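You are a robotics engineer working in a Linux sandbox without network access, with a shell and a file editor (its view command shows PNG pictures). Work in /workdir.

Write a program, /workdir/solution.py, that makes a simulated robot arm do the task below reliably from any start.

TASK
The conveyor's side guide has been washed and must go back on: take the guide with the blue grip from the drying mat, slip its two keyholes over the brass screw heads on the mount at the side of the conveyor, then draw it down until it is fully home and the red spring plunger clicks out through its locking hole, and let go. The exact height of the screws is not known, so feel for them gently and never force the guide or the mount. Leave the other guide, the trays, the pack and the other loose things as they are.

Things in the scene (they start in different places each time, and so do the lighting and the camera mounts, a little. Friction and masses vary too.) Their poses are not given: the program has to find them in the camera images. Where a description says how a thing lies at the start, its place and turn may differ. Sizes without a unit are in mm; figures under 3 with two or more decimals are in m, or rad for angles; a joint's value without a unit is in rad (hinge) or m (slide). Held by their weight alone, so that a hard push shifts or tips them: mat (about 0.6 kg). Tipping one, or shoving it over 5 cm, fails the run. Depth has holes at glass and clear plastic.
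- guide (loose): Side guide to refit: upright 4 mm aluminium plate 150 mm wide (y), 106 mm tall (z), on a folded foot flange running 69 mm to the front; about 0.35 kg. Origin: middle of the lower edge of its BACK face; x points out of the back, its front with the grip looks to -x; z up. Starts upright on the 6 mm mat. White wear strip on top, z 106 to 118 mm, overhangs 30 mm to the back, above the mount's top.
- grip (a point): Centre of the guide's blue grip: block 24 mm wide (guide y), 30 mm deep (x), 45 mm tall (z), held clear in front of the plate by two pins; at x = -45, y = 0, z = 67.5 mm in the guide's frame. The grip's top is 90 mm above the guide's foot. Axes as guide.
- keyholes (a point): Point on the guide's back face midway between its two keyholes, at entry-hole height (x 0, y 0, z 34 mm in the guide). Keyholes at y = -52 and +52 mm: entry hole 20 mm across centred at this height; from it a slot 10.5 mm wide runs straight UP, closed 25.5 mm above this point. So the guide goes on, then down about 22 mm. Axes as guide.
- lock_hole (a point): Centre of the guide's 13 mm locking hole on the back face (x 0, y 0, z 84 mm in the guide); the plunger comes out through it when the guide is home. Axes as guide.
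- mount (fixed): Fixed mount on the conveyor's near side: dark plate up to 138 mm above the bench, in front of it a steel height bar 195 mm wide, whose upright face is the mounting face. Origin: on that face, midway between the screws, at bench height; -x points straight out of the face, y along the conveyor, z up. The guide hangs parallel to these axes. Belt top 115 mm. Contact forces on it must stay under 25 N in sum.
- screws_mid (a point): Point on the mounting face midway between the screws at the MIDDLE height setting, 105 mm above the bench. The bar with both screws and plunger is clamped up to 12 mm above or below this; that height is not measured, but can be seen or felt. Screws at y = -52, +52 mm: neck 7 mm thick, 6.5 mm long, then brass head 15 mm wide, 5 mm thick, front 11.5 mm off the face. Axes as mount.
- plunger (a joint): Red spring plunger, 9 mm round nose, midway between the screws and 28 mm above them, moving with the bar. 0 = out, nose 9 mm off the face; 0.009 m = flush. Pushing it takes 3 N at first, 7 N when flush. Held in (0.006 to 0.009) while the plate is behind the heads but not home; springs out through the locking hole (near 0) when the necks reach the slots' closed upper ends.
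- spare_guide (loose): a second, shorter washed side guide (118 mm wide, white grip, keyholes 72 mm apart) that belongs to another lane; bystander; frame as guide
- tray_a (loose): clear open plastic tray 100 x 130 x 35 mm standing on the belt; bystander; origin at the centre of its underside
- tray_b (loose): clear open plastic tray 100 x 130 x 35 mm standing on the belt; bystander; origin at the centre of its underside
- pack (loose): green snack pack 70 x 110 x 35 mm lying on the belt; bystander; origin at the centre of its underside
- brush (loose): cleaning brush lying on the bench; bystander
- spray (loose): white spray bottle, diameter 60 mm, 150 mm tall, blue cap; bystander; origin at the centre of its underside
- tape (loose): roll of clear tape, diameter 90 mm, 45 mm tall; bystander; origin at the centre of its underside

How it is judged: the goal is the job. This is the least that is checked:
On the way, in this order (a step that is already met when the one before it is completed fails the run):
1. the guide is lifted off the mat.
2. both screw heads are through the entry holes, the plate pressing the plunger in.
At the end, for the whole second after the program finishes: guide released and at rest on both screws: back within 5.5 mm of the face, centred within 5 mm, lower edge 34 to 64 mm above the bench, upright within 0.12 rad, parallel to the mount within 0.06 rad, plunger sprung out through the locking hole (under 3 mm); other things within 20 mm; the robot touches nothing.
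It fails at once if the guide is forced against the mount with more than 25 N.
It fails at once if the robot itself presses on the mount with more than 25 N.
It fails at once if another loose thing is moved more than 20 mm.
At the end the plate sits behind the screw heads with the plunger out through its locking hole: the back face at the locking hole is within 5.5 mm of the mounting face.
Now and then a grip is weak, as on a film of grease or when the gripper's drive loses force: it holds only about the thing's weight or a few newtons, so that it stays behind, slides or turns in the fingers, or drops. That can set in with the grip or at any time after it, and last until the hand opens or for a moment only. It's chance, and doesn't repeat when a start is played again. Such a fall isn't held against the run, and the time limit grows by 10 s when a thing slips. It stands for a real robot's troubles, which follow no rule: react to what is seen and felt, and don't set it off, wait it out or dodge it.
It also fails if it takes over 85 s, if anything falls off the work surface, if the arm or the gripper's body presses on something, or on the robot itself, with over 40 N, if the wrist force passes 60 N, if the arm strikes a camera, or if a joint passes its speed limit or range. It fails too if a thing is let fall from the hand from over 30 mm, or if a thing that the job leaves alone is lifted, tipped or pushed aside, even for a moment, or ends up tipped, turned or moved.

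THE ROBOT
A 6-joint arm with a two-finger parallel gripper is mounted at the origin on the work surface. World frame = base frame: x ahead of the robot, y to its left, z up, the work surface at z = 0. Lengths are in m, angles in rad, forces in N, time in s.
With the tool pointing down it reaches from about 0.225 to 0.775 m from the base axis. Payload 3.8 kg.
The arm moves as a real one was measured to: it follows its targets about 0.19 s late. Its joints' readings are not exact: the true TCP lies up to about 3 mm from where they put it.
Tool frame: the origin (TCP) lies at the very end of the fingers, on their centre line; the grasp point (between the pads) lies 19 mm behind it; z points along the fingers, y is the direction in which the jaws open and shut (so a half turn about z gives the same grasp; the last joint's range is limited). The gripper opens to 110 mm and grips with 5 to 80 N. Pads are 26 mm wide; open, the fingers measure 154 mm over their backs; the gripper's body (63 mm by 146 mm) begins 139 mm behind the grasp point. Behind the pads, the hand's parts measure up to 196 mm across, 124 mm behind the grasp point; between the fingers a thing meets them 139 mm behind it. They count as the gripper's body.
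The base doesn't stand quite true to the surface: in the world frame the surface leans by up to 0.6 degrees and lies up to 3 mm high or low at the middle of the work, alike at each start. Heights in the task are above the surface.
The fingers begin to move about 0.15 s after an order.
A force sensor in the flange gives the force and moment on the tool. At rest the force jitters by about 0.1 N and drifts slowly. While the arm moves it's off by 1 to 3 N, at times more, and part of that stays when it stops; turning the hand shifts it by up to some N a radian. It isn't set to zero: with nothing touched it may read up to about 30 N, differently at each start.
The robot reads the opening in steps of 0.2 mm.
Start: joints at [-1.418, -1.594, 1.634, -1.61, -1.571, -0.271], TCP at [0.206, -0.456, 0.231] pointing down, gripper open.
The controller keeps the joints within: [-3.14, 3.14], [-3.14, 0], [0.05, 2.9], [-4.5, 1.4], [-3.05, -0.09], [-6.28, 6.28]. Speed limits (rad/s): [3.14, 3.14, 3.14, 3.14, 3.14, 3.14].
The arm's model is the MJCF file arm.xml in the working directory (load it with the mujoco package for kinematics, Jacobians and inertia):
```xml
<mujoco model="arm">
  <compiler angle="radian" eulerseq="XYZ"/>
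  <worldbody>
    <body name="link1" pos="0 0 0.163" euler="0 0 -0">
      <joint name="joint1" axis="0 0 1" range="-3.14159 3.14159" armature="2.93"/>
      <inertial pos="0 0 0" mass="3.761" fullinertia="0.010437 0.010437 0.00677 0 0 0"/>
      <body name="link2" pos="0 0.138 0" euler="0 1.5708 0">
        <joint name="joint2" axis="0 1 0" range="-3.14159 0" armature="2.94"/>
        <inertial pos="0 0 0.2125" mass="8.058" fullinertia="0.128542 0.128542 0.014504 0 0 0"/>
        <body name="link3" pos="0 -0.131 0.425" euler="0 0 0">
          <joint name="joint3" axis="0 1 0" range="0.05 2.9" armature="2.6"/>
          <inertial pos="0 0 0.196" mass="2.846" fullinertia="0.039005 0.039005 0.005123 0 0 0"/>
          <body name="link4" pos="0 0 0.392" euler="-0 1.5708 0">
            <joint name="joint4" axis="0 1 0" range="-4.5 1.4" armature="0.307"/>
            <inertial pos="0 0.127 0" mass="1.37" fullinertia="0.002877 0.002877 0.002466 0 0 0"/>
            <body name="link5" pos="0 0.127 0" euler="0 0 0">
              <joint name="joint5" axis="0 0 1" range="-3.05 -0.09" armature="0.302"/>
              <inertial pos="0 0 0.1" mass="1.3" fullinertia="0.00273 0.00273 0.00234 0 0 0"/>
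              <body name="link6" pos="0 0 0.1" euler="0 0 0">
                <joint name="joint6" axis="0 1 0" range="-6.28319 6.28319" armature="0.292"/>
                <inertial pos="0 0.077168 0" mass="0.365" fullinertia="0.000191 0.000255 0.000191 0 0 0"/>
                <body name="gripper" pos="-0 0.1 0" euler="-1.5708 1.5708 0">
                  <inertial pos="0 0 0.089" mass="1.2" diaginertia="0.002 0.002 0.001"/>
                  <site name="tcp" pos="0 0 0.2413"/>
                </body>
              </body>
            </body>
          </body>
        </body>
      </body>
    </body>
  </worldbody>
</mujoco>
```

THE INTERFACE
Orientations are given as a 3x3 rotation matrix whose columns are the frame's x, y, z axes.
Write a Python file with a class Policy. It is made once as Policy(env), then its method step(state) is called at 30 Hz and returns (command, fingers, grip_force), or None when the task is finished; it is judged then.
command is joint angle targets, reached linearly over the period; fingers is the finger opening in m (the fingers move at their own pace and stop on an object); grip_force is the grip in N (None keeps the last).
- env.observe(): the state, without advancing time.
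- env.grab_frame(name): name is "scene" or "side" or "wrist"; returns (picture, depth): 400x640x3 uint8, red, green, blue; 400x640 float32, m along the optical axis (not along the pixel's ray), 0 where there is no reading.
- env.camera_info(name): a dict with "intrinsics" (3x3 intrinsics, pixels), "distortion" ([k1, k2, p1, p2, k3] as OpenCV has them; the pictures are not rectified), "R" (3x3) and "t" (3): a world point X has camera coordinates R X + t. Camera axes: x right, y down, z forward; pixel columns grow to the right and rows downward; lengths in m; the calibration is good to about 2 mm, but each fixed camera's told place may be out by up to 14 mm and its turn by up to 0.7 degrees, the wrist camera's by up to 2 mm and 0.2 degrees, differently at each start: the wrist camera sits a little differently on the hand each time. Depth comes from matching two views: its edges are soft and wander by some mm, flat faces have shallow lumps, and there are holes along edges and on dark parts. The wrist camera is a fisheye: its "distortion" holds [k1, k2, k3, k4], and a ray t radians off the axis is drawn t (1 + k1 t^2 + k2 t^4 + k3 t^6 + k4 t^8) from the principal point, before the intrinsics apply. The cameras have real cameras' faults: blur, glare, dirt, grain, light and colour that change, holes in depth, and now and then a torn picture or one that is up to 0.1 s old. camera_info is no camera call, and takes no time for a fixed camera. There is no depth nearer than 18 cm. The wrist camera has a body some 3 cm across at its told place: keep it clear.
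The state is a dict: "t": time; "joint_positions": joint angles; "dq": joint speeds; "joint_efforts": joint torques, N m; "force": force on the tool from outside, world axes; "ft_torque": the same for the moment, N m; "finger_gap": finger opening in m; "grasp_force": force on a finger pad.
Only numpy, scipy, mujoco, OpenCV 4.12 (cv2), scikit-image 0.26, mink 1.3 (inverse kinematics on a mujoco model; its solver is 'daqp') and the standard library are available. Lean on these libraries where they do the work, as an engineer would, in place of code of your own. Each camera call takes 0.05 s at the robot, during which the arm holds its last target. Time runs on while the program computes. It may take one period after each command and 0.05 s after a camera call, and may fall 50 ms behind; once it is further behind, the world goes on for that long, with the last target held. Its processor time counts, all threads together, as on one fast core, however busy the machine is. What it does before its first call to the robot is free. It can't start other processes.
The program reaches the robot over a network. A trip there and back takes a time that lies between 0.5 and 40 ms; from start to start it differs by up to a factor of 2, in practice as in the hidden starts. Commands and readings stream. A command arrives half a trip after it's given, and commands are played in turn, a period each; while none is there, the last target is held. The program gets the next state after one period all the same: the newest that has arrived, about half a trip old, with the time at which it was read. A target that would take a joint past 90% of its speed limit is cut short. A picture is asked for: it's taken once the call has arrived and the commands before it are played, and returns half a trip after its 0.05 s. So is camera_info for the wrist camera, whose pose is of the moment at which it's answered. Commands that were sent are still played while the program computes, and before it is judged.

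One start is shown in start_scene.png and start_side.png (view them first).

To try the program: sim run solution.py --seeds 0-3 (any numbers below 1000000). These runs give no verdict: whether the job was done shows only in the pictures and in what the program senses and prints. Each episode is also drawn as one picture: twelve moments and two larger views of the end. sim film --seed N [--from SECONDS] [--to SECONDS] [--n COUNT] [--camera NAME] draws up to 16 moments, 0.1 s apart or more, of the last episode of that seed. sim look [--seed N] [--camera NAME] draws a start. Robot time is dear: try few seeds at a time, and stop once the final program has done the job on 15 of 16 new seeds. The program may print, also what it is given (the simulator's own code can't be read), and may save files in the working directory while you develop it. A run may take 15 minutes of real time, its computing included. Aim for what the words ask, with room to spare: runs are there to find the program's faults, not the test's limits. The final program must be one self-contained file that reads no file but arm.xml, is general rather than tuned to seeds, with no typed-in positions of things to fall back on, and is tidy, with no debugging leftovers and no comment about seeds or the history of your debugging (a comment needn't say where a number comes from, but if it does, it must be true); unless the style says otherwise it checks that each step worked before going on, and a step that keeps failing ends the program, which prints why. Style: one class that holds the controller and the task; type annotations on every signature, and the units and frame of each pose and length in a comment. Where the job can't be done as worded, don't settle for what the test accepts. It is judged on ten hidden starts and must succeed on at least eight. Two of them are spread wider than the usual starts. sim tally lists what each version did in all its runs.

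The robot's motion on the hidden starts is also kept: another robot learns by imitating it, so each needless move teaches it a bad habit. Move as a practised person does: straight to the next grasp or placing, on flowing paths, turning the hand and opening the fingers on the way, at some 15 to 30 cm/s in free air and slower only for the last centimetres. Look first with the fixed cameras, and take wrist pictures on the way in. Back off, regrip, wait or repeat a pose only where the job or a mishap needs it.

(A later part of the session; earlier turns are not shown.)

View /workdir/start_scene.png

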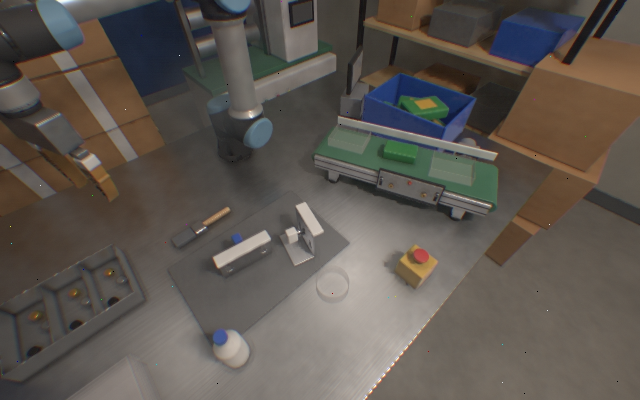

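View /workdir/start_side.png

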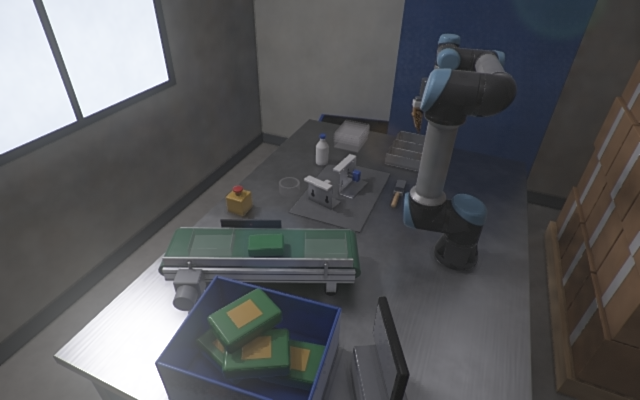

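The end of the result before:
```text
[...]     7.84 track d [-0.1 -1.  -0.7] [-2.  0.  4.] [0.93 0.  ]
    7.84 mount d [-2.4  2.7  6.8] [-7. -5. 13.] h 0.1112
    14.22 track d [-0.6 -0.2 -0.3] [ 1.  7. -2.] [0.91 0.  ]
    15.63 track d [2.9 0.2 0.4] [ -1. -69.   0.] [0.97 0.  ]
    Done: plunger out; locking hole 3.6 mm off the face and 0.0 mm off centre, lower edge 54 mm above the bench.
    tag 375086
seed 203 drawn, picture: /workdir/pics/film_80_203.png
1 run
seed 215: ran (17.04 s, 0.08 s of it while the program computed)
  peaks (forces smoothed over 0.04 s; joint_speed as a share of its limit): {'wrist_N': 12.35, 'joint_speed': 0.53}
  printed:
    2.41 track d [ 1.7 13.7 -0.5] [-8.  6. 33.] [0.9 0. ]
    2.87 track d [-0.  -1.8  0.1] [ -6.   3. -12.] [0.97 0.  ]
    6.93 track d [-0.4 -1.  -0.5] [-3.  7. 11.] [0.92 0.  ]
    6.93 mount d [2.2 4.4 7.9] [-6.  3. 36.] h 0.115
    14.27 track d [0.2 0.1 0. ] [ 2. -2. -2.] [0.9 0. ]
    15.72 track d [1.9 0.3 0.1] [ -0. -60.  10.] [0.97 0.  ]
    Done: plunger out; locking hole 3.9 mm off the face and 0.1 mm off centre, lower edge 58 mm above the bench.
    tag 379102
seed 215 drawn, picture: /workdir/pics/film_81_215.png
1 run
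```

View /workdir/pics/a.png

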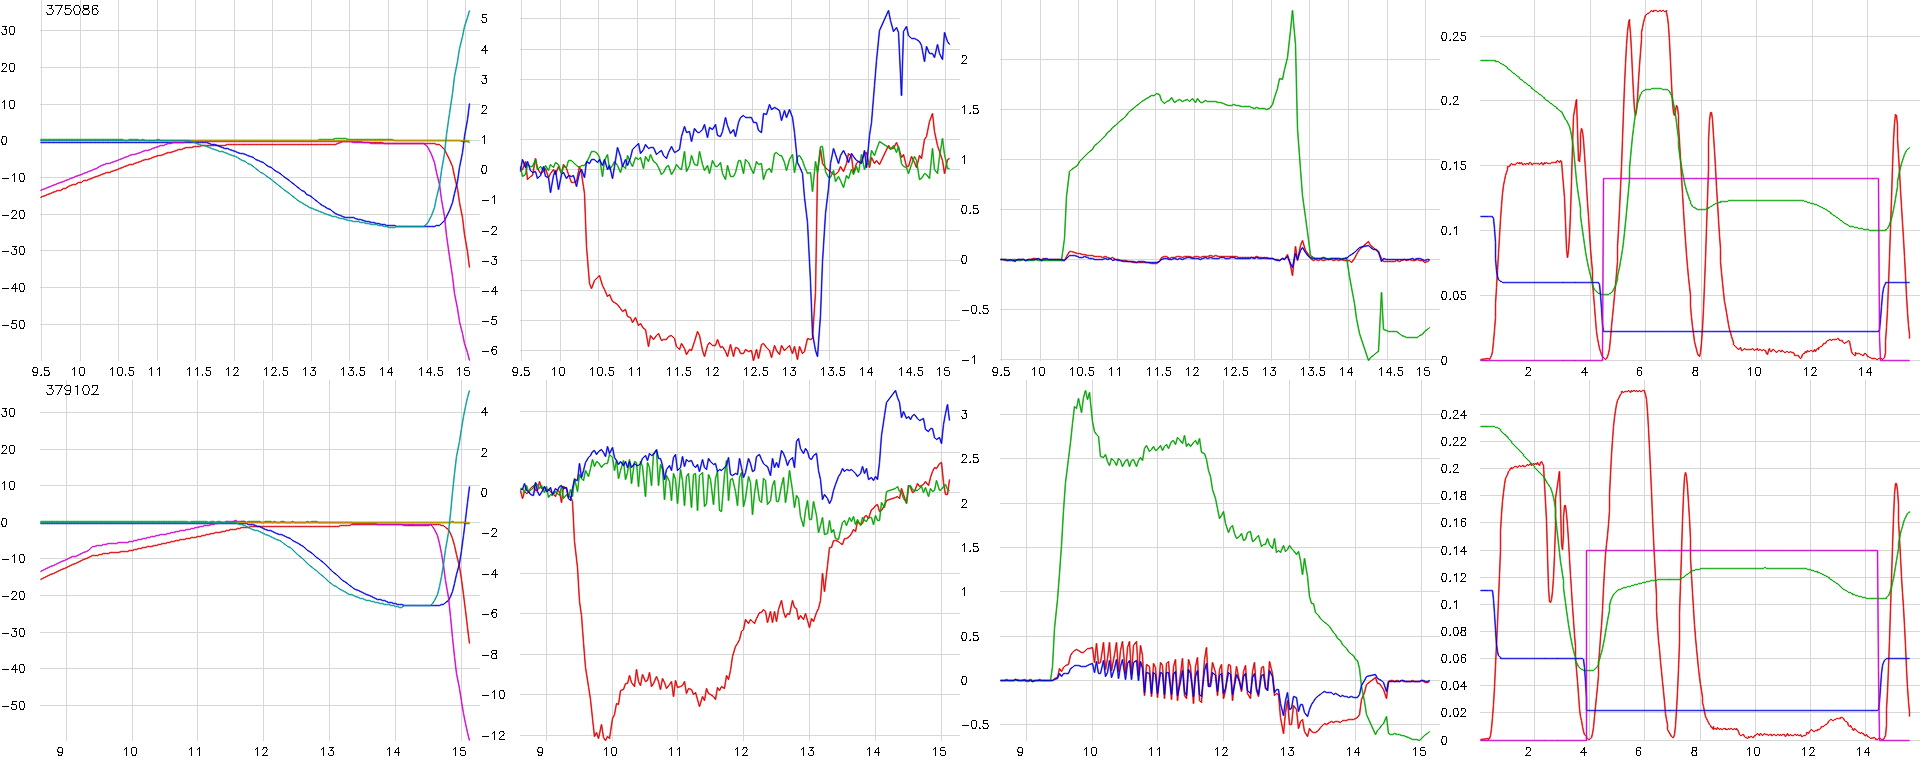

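```bash
cd /workdir; sim run solution.py --seeds 300-307 | grep -v drawn; sim run solution.py --seeds 308-315 | grep -v drawn
```

```text
seed 300: ran (15.66 s, 0.21 s of it while the program computed)
  peaks (forces smoothed over 0.04 s; joint_speed as a share of its limit): {'wrist_N': 9.81, 'joint_speed': 0.48}
  printed:
    Done: plunger out; locking hole 3.3 mm off the face and 1.3 mm off centre, lower edge 49 mm above the bench.
seed 301: ran (15.43 s, 0.23 s of it while the program computed)
  peaks (forces smoothed over 0.04 s; joint_speed as a share of its limit): {'wrist_N': 11.11, 'joint_speed': 0.34}
  printed:
    Done: plunger out; locking hole 3.5 mm off the face and 0.1 mm off centre, lower edge 37 mm above the bench.
seed 302: ran (17.85 s, 0.27 s of it while the program computed)
  peaks (forces smoothed over 0.04 s; joint_speed as a share of its limit): {'wrist_N': 9.64, 'joint_speed': 0.37}
  printed:
    The guide shifted in the fingers but holds; going on.
    Done: plunger out; locking hole 3.9 mm off the face and 0.2 mm off centre, lower edge 58 mm above the bench.
seed 303: ran (16.16 s, 0.23 s of it while the program computed)
  peaks (forces smoothed over 0.04 s; joint_speed as a share of its limit): {'wrist_N': 10.55, 'joint_speed': 0.44}
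  printed:
    Done: plunger out; locking hole 3.3 mm off the face and 0.3 mm off centre, lower edge 41 mm above the bench.
seed 304: ran (15.37 s, 0.19 s of it while the program computed)
  peaks (forces smoothed over 0.04 s; joint_speed as a share of its limit): {'wrist_N': 10.6, 'joint_speed': 0.29}
  printed:
    Done: plunger out; locking hole 3.5 mm off the face and -0.2 mm off centre, lower edge 45 mm above the bench.
seed 305: ran (15.93 s, 0.14 s of it while the program computed)
  peaks (forces smoothed over 0.04 s; joint_speed as a share of its limit): {'wrist_N': 10.24, 'joint_speed': 0.27}
  printed:
    Done: plunger out; locking hole 3.4 mm off the face and 0.3 mm off centre, lower edge 39 mm above the bench.
seed 306: ran (15.47 s, 0.12 s of it while the program computed)
  peaks (forces smoothed over 0.04 s; joint_speed as a share of its limit): {'wrist_N': 10.22, 'joint_speed': 0.3}
  printed:
    Done: plunger out; locking hole 3.3 mm off the face and 0.3 mm off centre, lower edge 37 mm above the bench.
seed 307: ran (16.24 s, 0.17 s of it while the program computed)
  peaks (forces smoothed over 0.04 s; joint_speed as a share of its limit): {'wrist_N': 10.81, 'joint_speed': 0.36}
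  printed:
    Done: plunger out; locking hole 3.7 mm off the face and 0.2 mm off centre, lower edge 43 mm above the bench.
8 run
seed 308: ran (15.92 s, 0.2 s of it while the program computed)
  peaks (forces smoothed over 0.04 s; joint_speed as a share of its limit): {'wrist_N': 9.97, 'joint_speed': 0.34}
  printed:
    Done: plunger out; locking hole 3.1 mm off the face and 0.1 mm off centre, lower edge 55 mm above the bench.
seed 309: ran (15.47 s, 0.21 s of it while the program computed)
  peaks (forces smoothed over 0.04 s; joint_speed as a share of its limit): {'wrist_N': 10.17, 'joint_speed': 0.52}
  printed:
    Done: plunger out; locking hole 4.1 mm off the face and 0.5 mm off centre, lower edge 61 mm above the bench.
seed 310: ran (15.79 s, 0.2 s of it while the program computed)
  peaks (forces smoothed over 0.04 s; joint_speed as a share of its limit): {'wrist_N': 10.02, 'joint_speed': 0.33}
  printed:
    Done: plunger out; locking hole 3.4 mm off the face and -0.2 mm off centre, lower edge 47 mm above the bench.
seed 311: ran (15.57 s, 0.24 s of it while the program computed)
  peaks (forces smoothed over 0.04 s; joint_speed as a share of its limit): {'wrist_N': 11.48, 'joint_speed': 0.57}
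  printed:
    Done: plunger out; locking hole 3.6 mm off the face and 0.3 mm off centre, lower edge 41 mm above the bench.
seed 312: ran (16.89 s, 0.2 s of it while the program computed)
  peaks (forces smoothed over 0.04 s; joint_speed as a share of its limit): {'wrist_N': 9.37, 'joint_speed': 0.58}
  printed:
    Done: plunger out; locking hole 3.4 mm off the face and 0.5 mm off centre, lower edge 59 mm above the bench.
seed 313: ran (15.72 s, 0.19 s of it while the program computed)
  peaks (forces smoothed over 0.04 s; joint_speed as a share of its limit): {'wrist_N': 10.5, 'joint_speed': 0.48}
  printed:
    Done: plunger out; locking hole 3.6 mm off the face and -0.0 mm off centre, lower edge 37 mm above the bench.
seed 314: ran (16.83 s, 0.29 s of it while the program computed)
  peaks (forces smoothed over 0.04 s; joint_speed as a share of its limit): {'wrist_N': 11.09, 'joint_speed': 0.41}
  printed:
    Done: plunger out; locking hole 3.6 mm off the face and 0.4 mm off centre, lower edge 58 mm above the bench.
seed 315: ran (16.49 s, 0.27 s of it while the program computed)
  peaks (forces smoothed over 0.04 s; joint_speed as a share of its limit): {'wrist_N': 11.38, 'joint_speed': 0.32}
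  printed:
    Done: plunger out; locking hole 3.6 mm off the face and 0.3 mm off centre, lower edge 46 mm above the bench.
8 run
```

```bash
cd /workdir; python - <<'E'
import cv2,glob,numpy as np
r=[]
for s in range(300,316):
    I=cv2.imread(glob.glob('pics/film_*_%d.png'%s)[0])
    c=[cv2.resize(I[50:225,40:260],(176*3//2,140*3//2)),cv2.resize(I[500:675,940:1160],(176*3//2,140*3//2)),cv2.resize(I[800:930,190:410],(355,210),interpolation=cv2.INTER_CUBIC)]
    r.append(np.hstack(c))
cv2.imwrite('pics/a.png',np.vstack([np.hstack(r[i:i+2]) for i in range(0,16,2)]))
E
sim tally | tail -15; grep -n -i "seed\|debug\|open(" solution.py; rm -rf data __pycache__ dev/__pycache__
```

View /workdir/pics/a.png

```text
versions 1-3: 23 runs
version 4, dev/logged.py: 2 runs, on seeds 0-1; peak wrist force 18 N, highest fall 0 mm, largest shift of a thing to be left alone 0 mm
version 5, dev/logged.py: 12 runs, on seeds 2-13; peak wrist force 11 N, highest fall 0 mm, largest shift of a thing to be left alone 0 mm
version 6, dev/logged.py: 4 runs, on seeds 0-3; peak wrist force 14 N, highest fall 28 mm, largest shift of a thing to be left alone 20 mm
version 7, dev/logged.py: 6 runs, on seeds 0-1,4-7; peak wrist force 16 N, highest fall 42 mm, largest shift of a thing to be left alone 1 mm
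version 8, dev/logged.py: 4 runs, on seeds 8-11; peak wrist force 11 N, highest fall 0 mm, largest shift of a thing to be left alone 0 mm
version 9, dev/logged.py: 1 runs, on seeds 10; peak wrist force 11 N, highest fall 0 mm, largest shift of a thing to be left alone 0 mm
version 10, solution.py: 8 runs, on seeds 100-107; peak wrist force 11 N, highest fall 0 mm, largest shift of a thing to be left alone 0 mm
version 11, solution.py: 16 runs, on seeds 200-215; peak wrist force 12 N, highest fall 0 mm, largest shift of a thing to be left alone 0 mm
version 12, dev/logged.py: 2 runs, on seeds 203,215; peak wrist force 13 N, highest fall 0 mm, largest shift of a thing to be left alone 0 mm
version 13, dev/logged.py: 1 runs, on seeds 215; peak wrist force 12 N, highest fall 0 mm, largest shift of a thing to be left alone 0 mm
version 14, dev/logged.py: 2 runs, on seeds 203,215; peak wrist force 12 N, highest fall 0 mm, largest shift of a thing to be left alone 0 mm
version 15, solution.py as it stands: 16 runs, on seeds 300-315; peak wrist force 12 N, highest fall 0 mm, largest shift of a thing to be left alone 0 mm
151:                yield from self._open()
316:    def _open(self) -> Steps:
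359:        yield from self._open()
```

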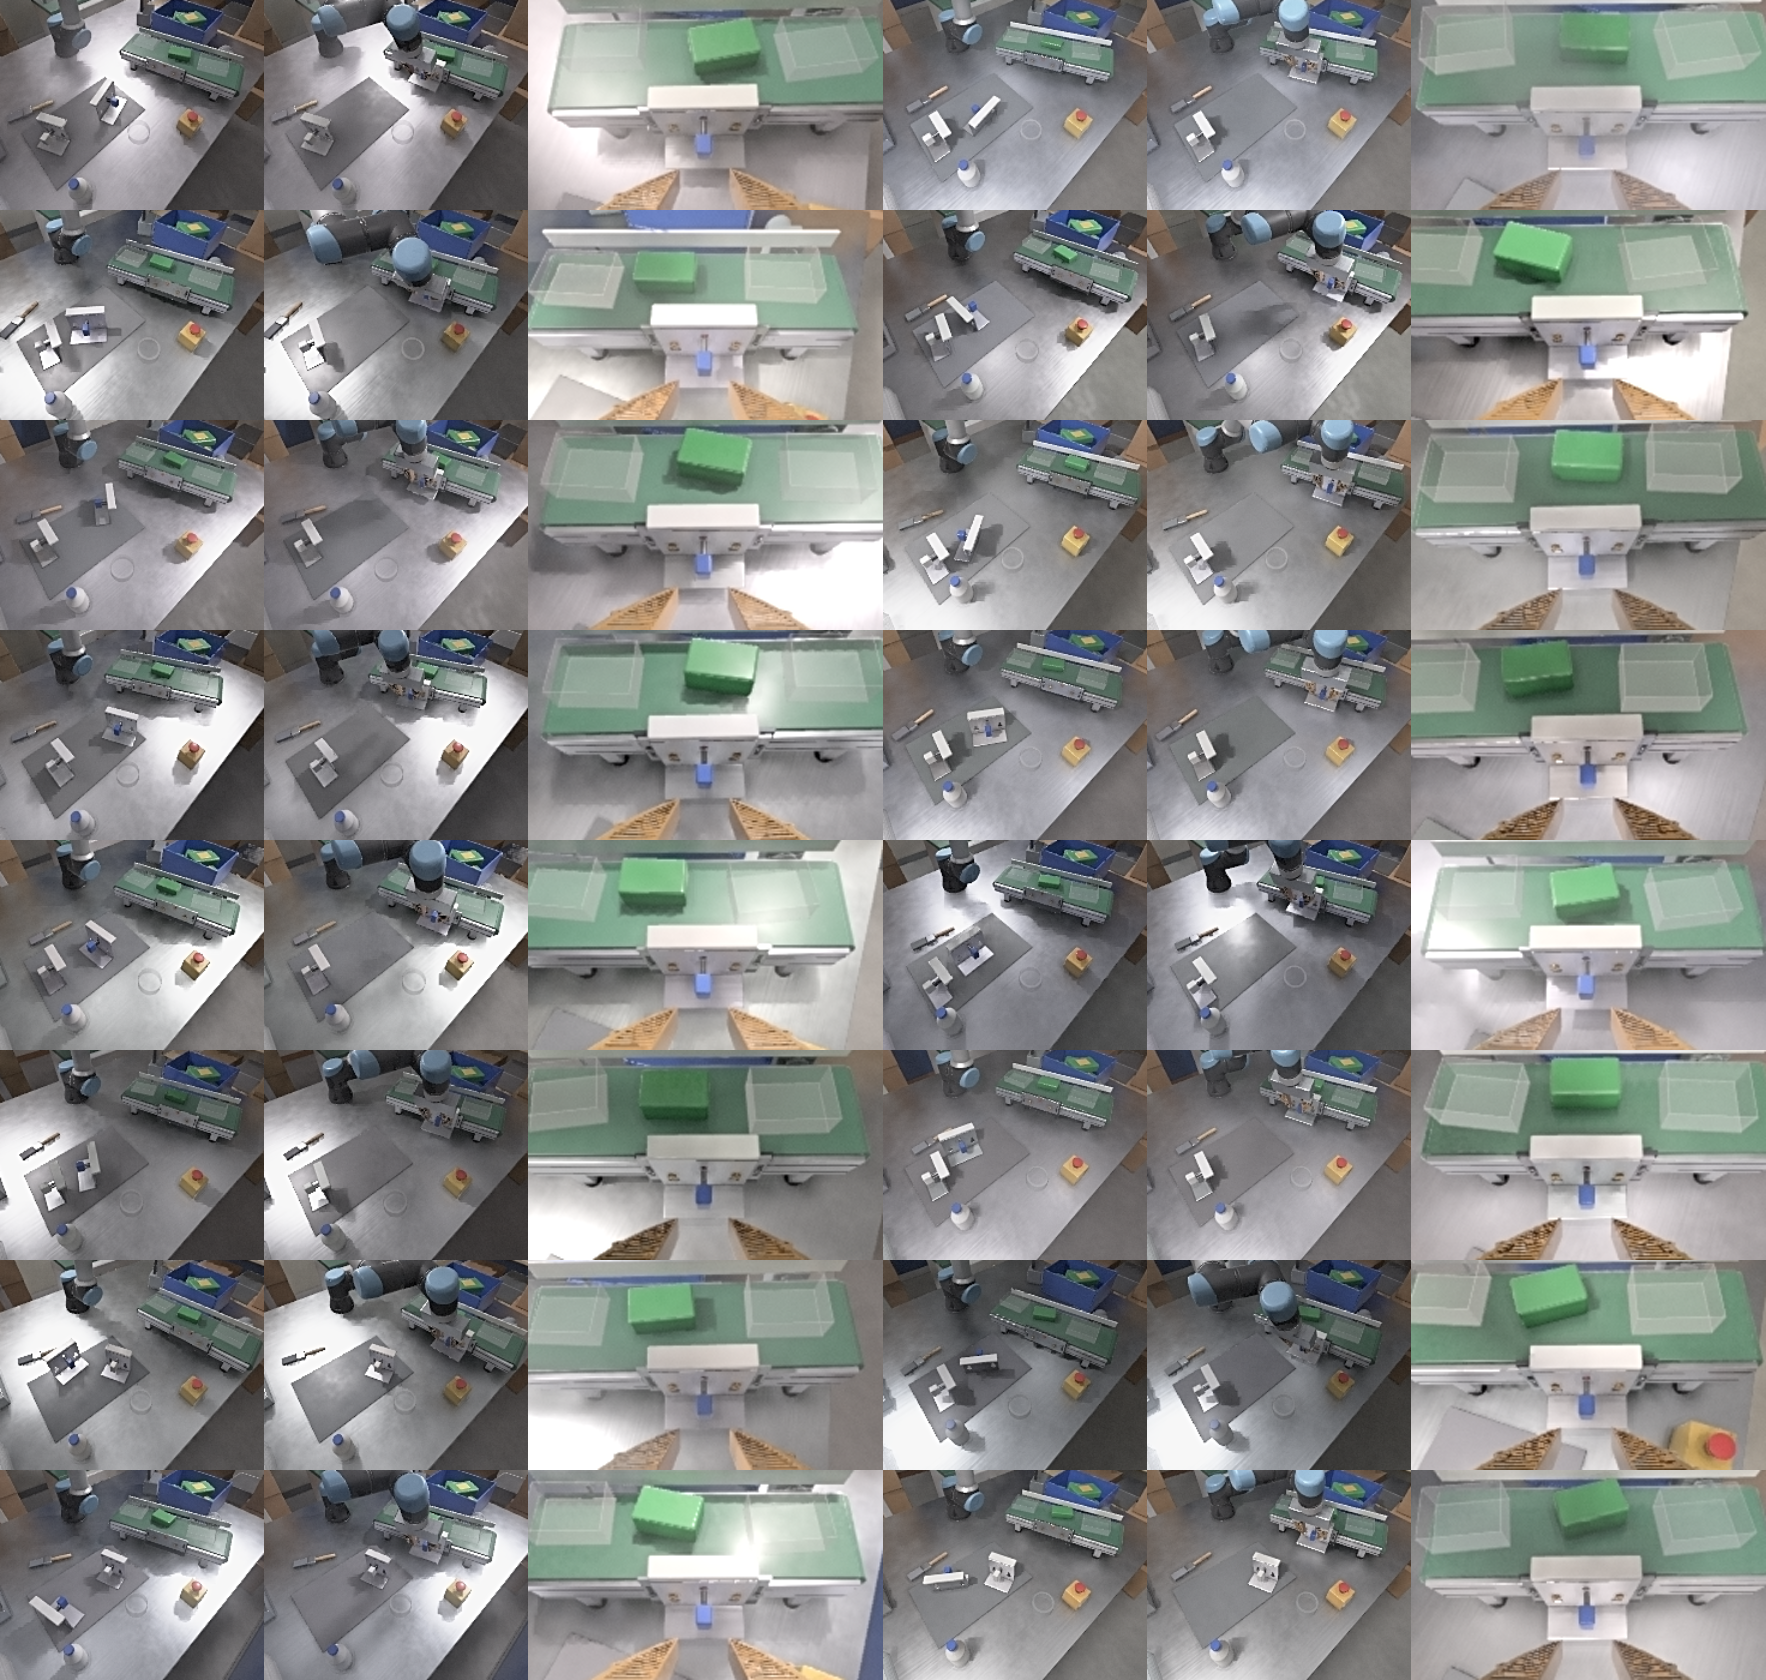

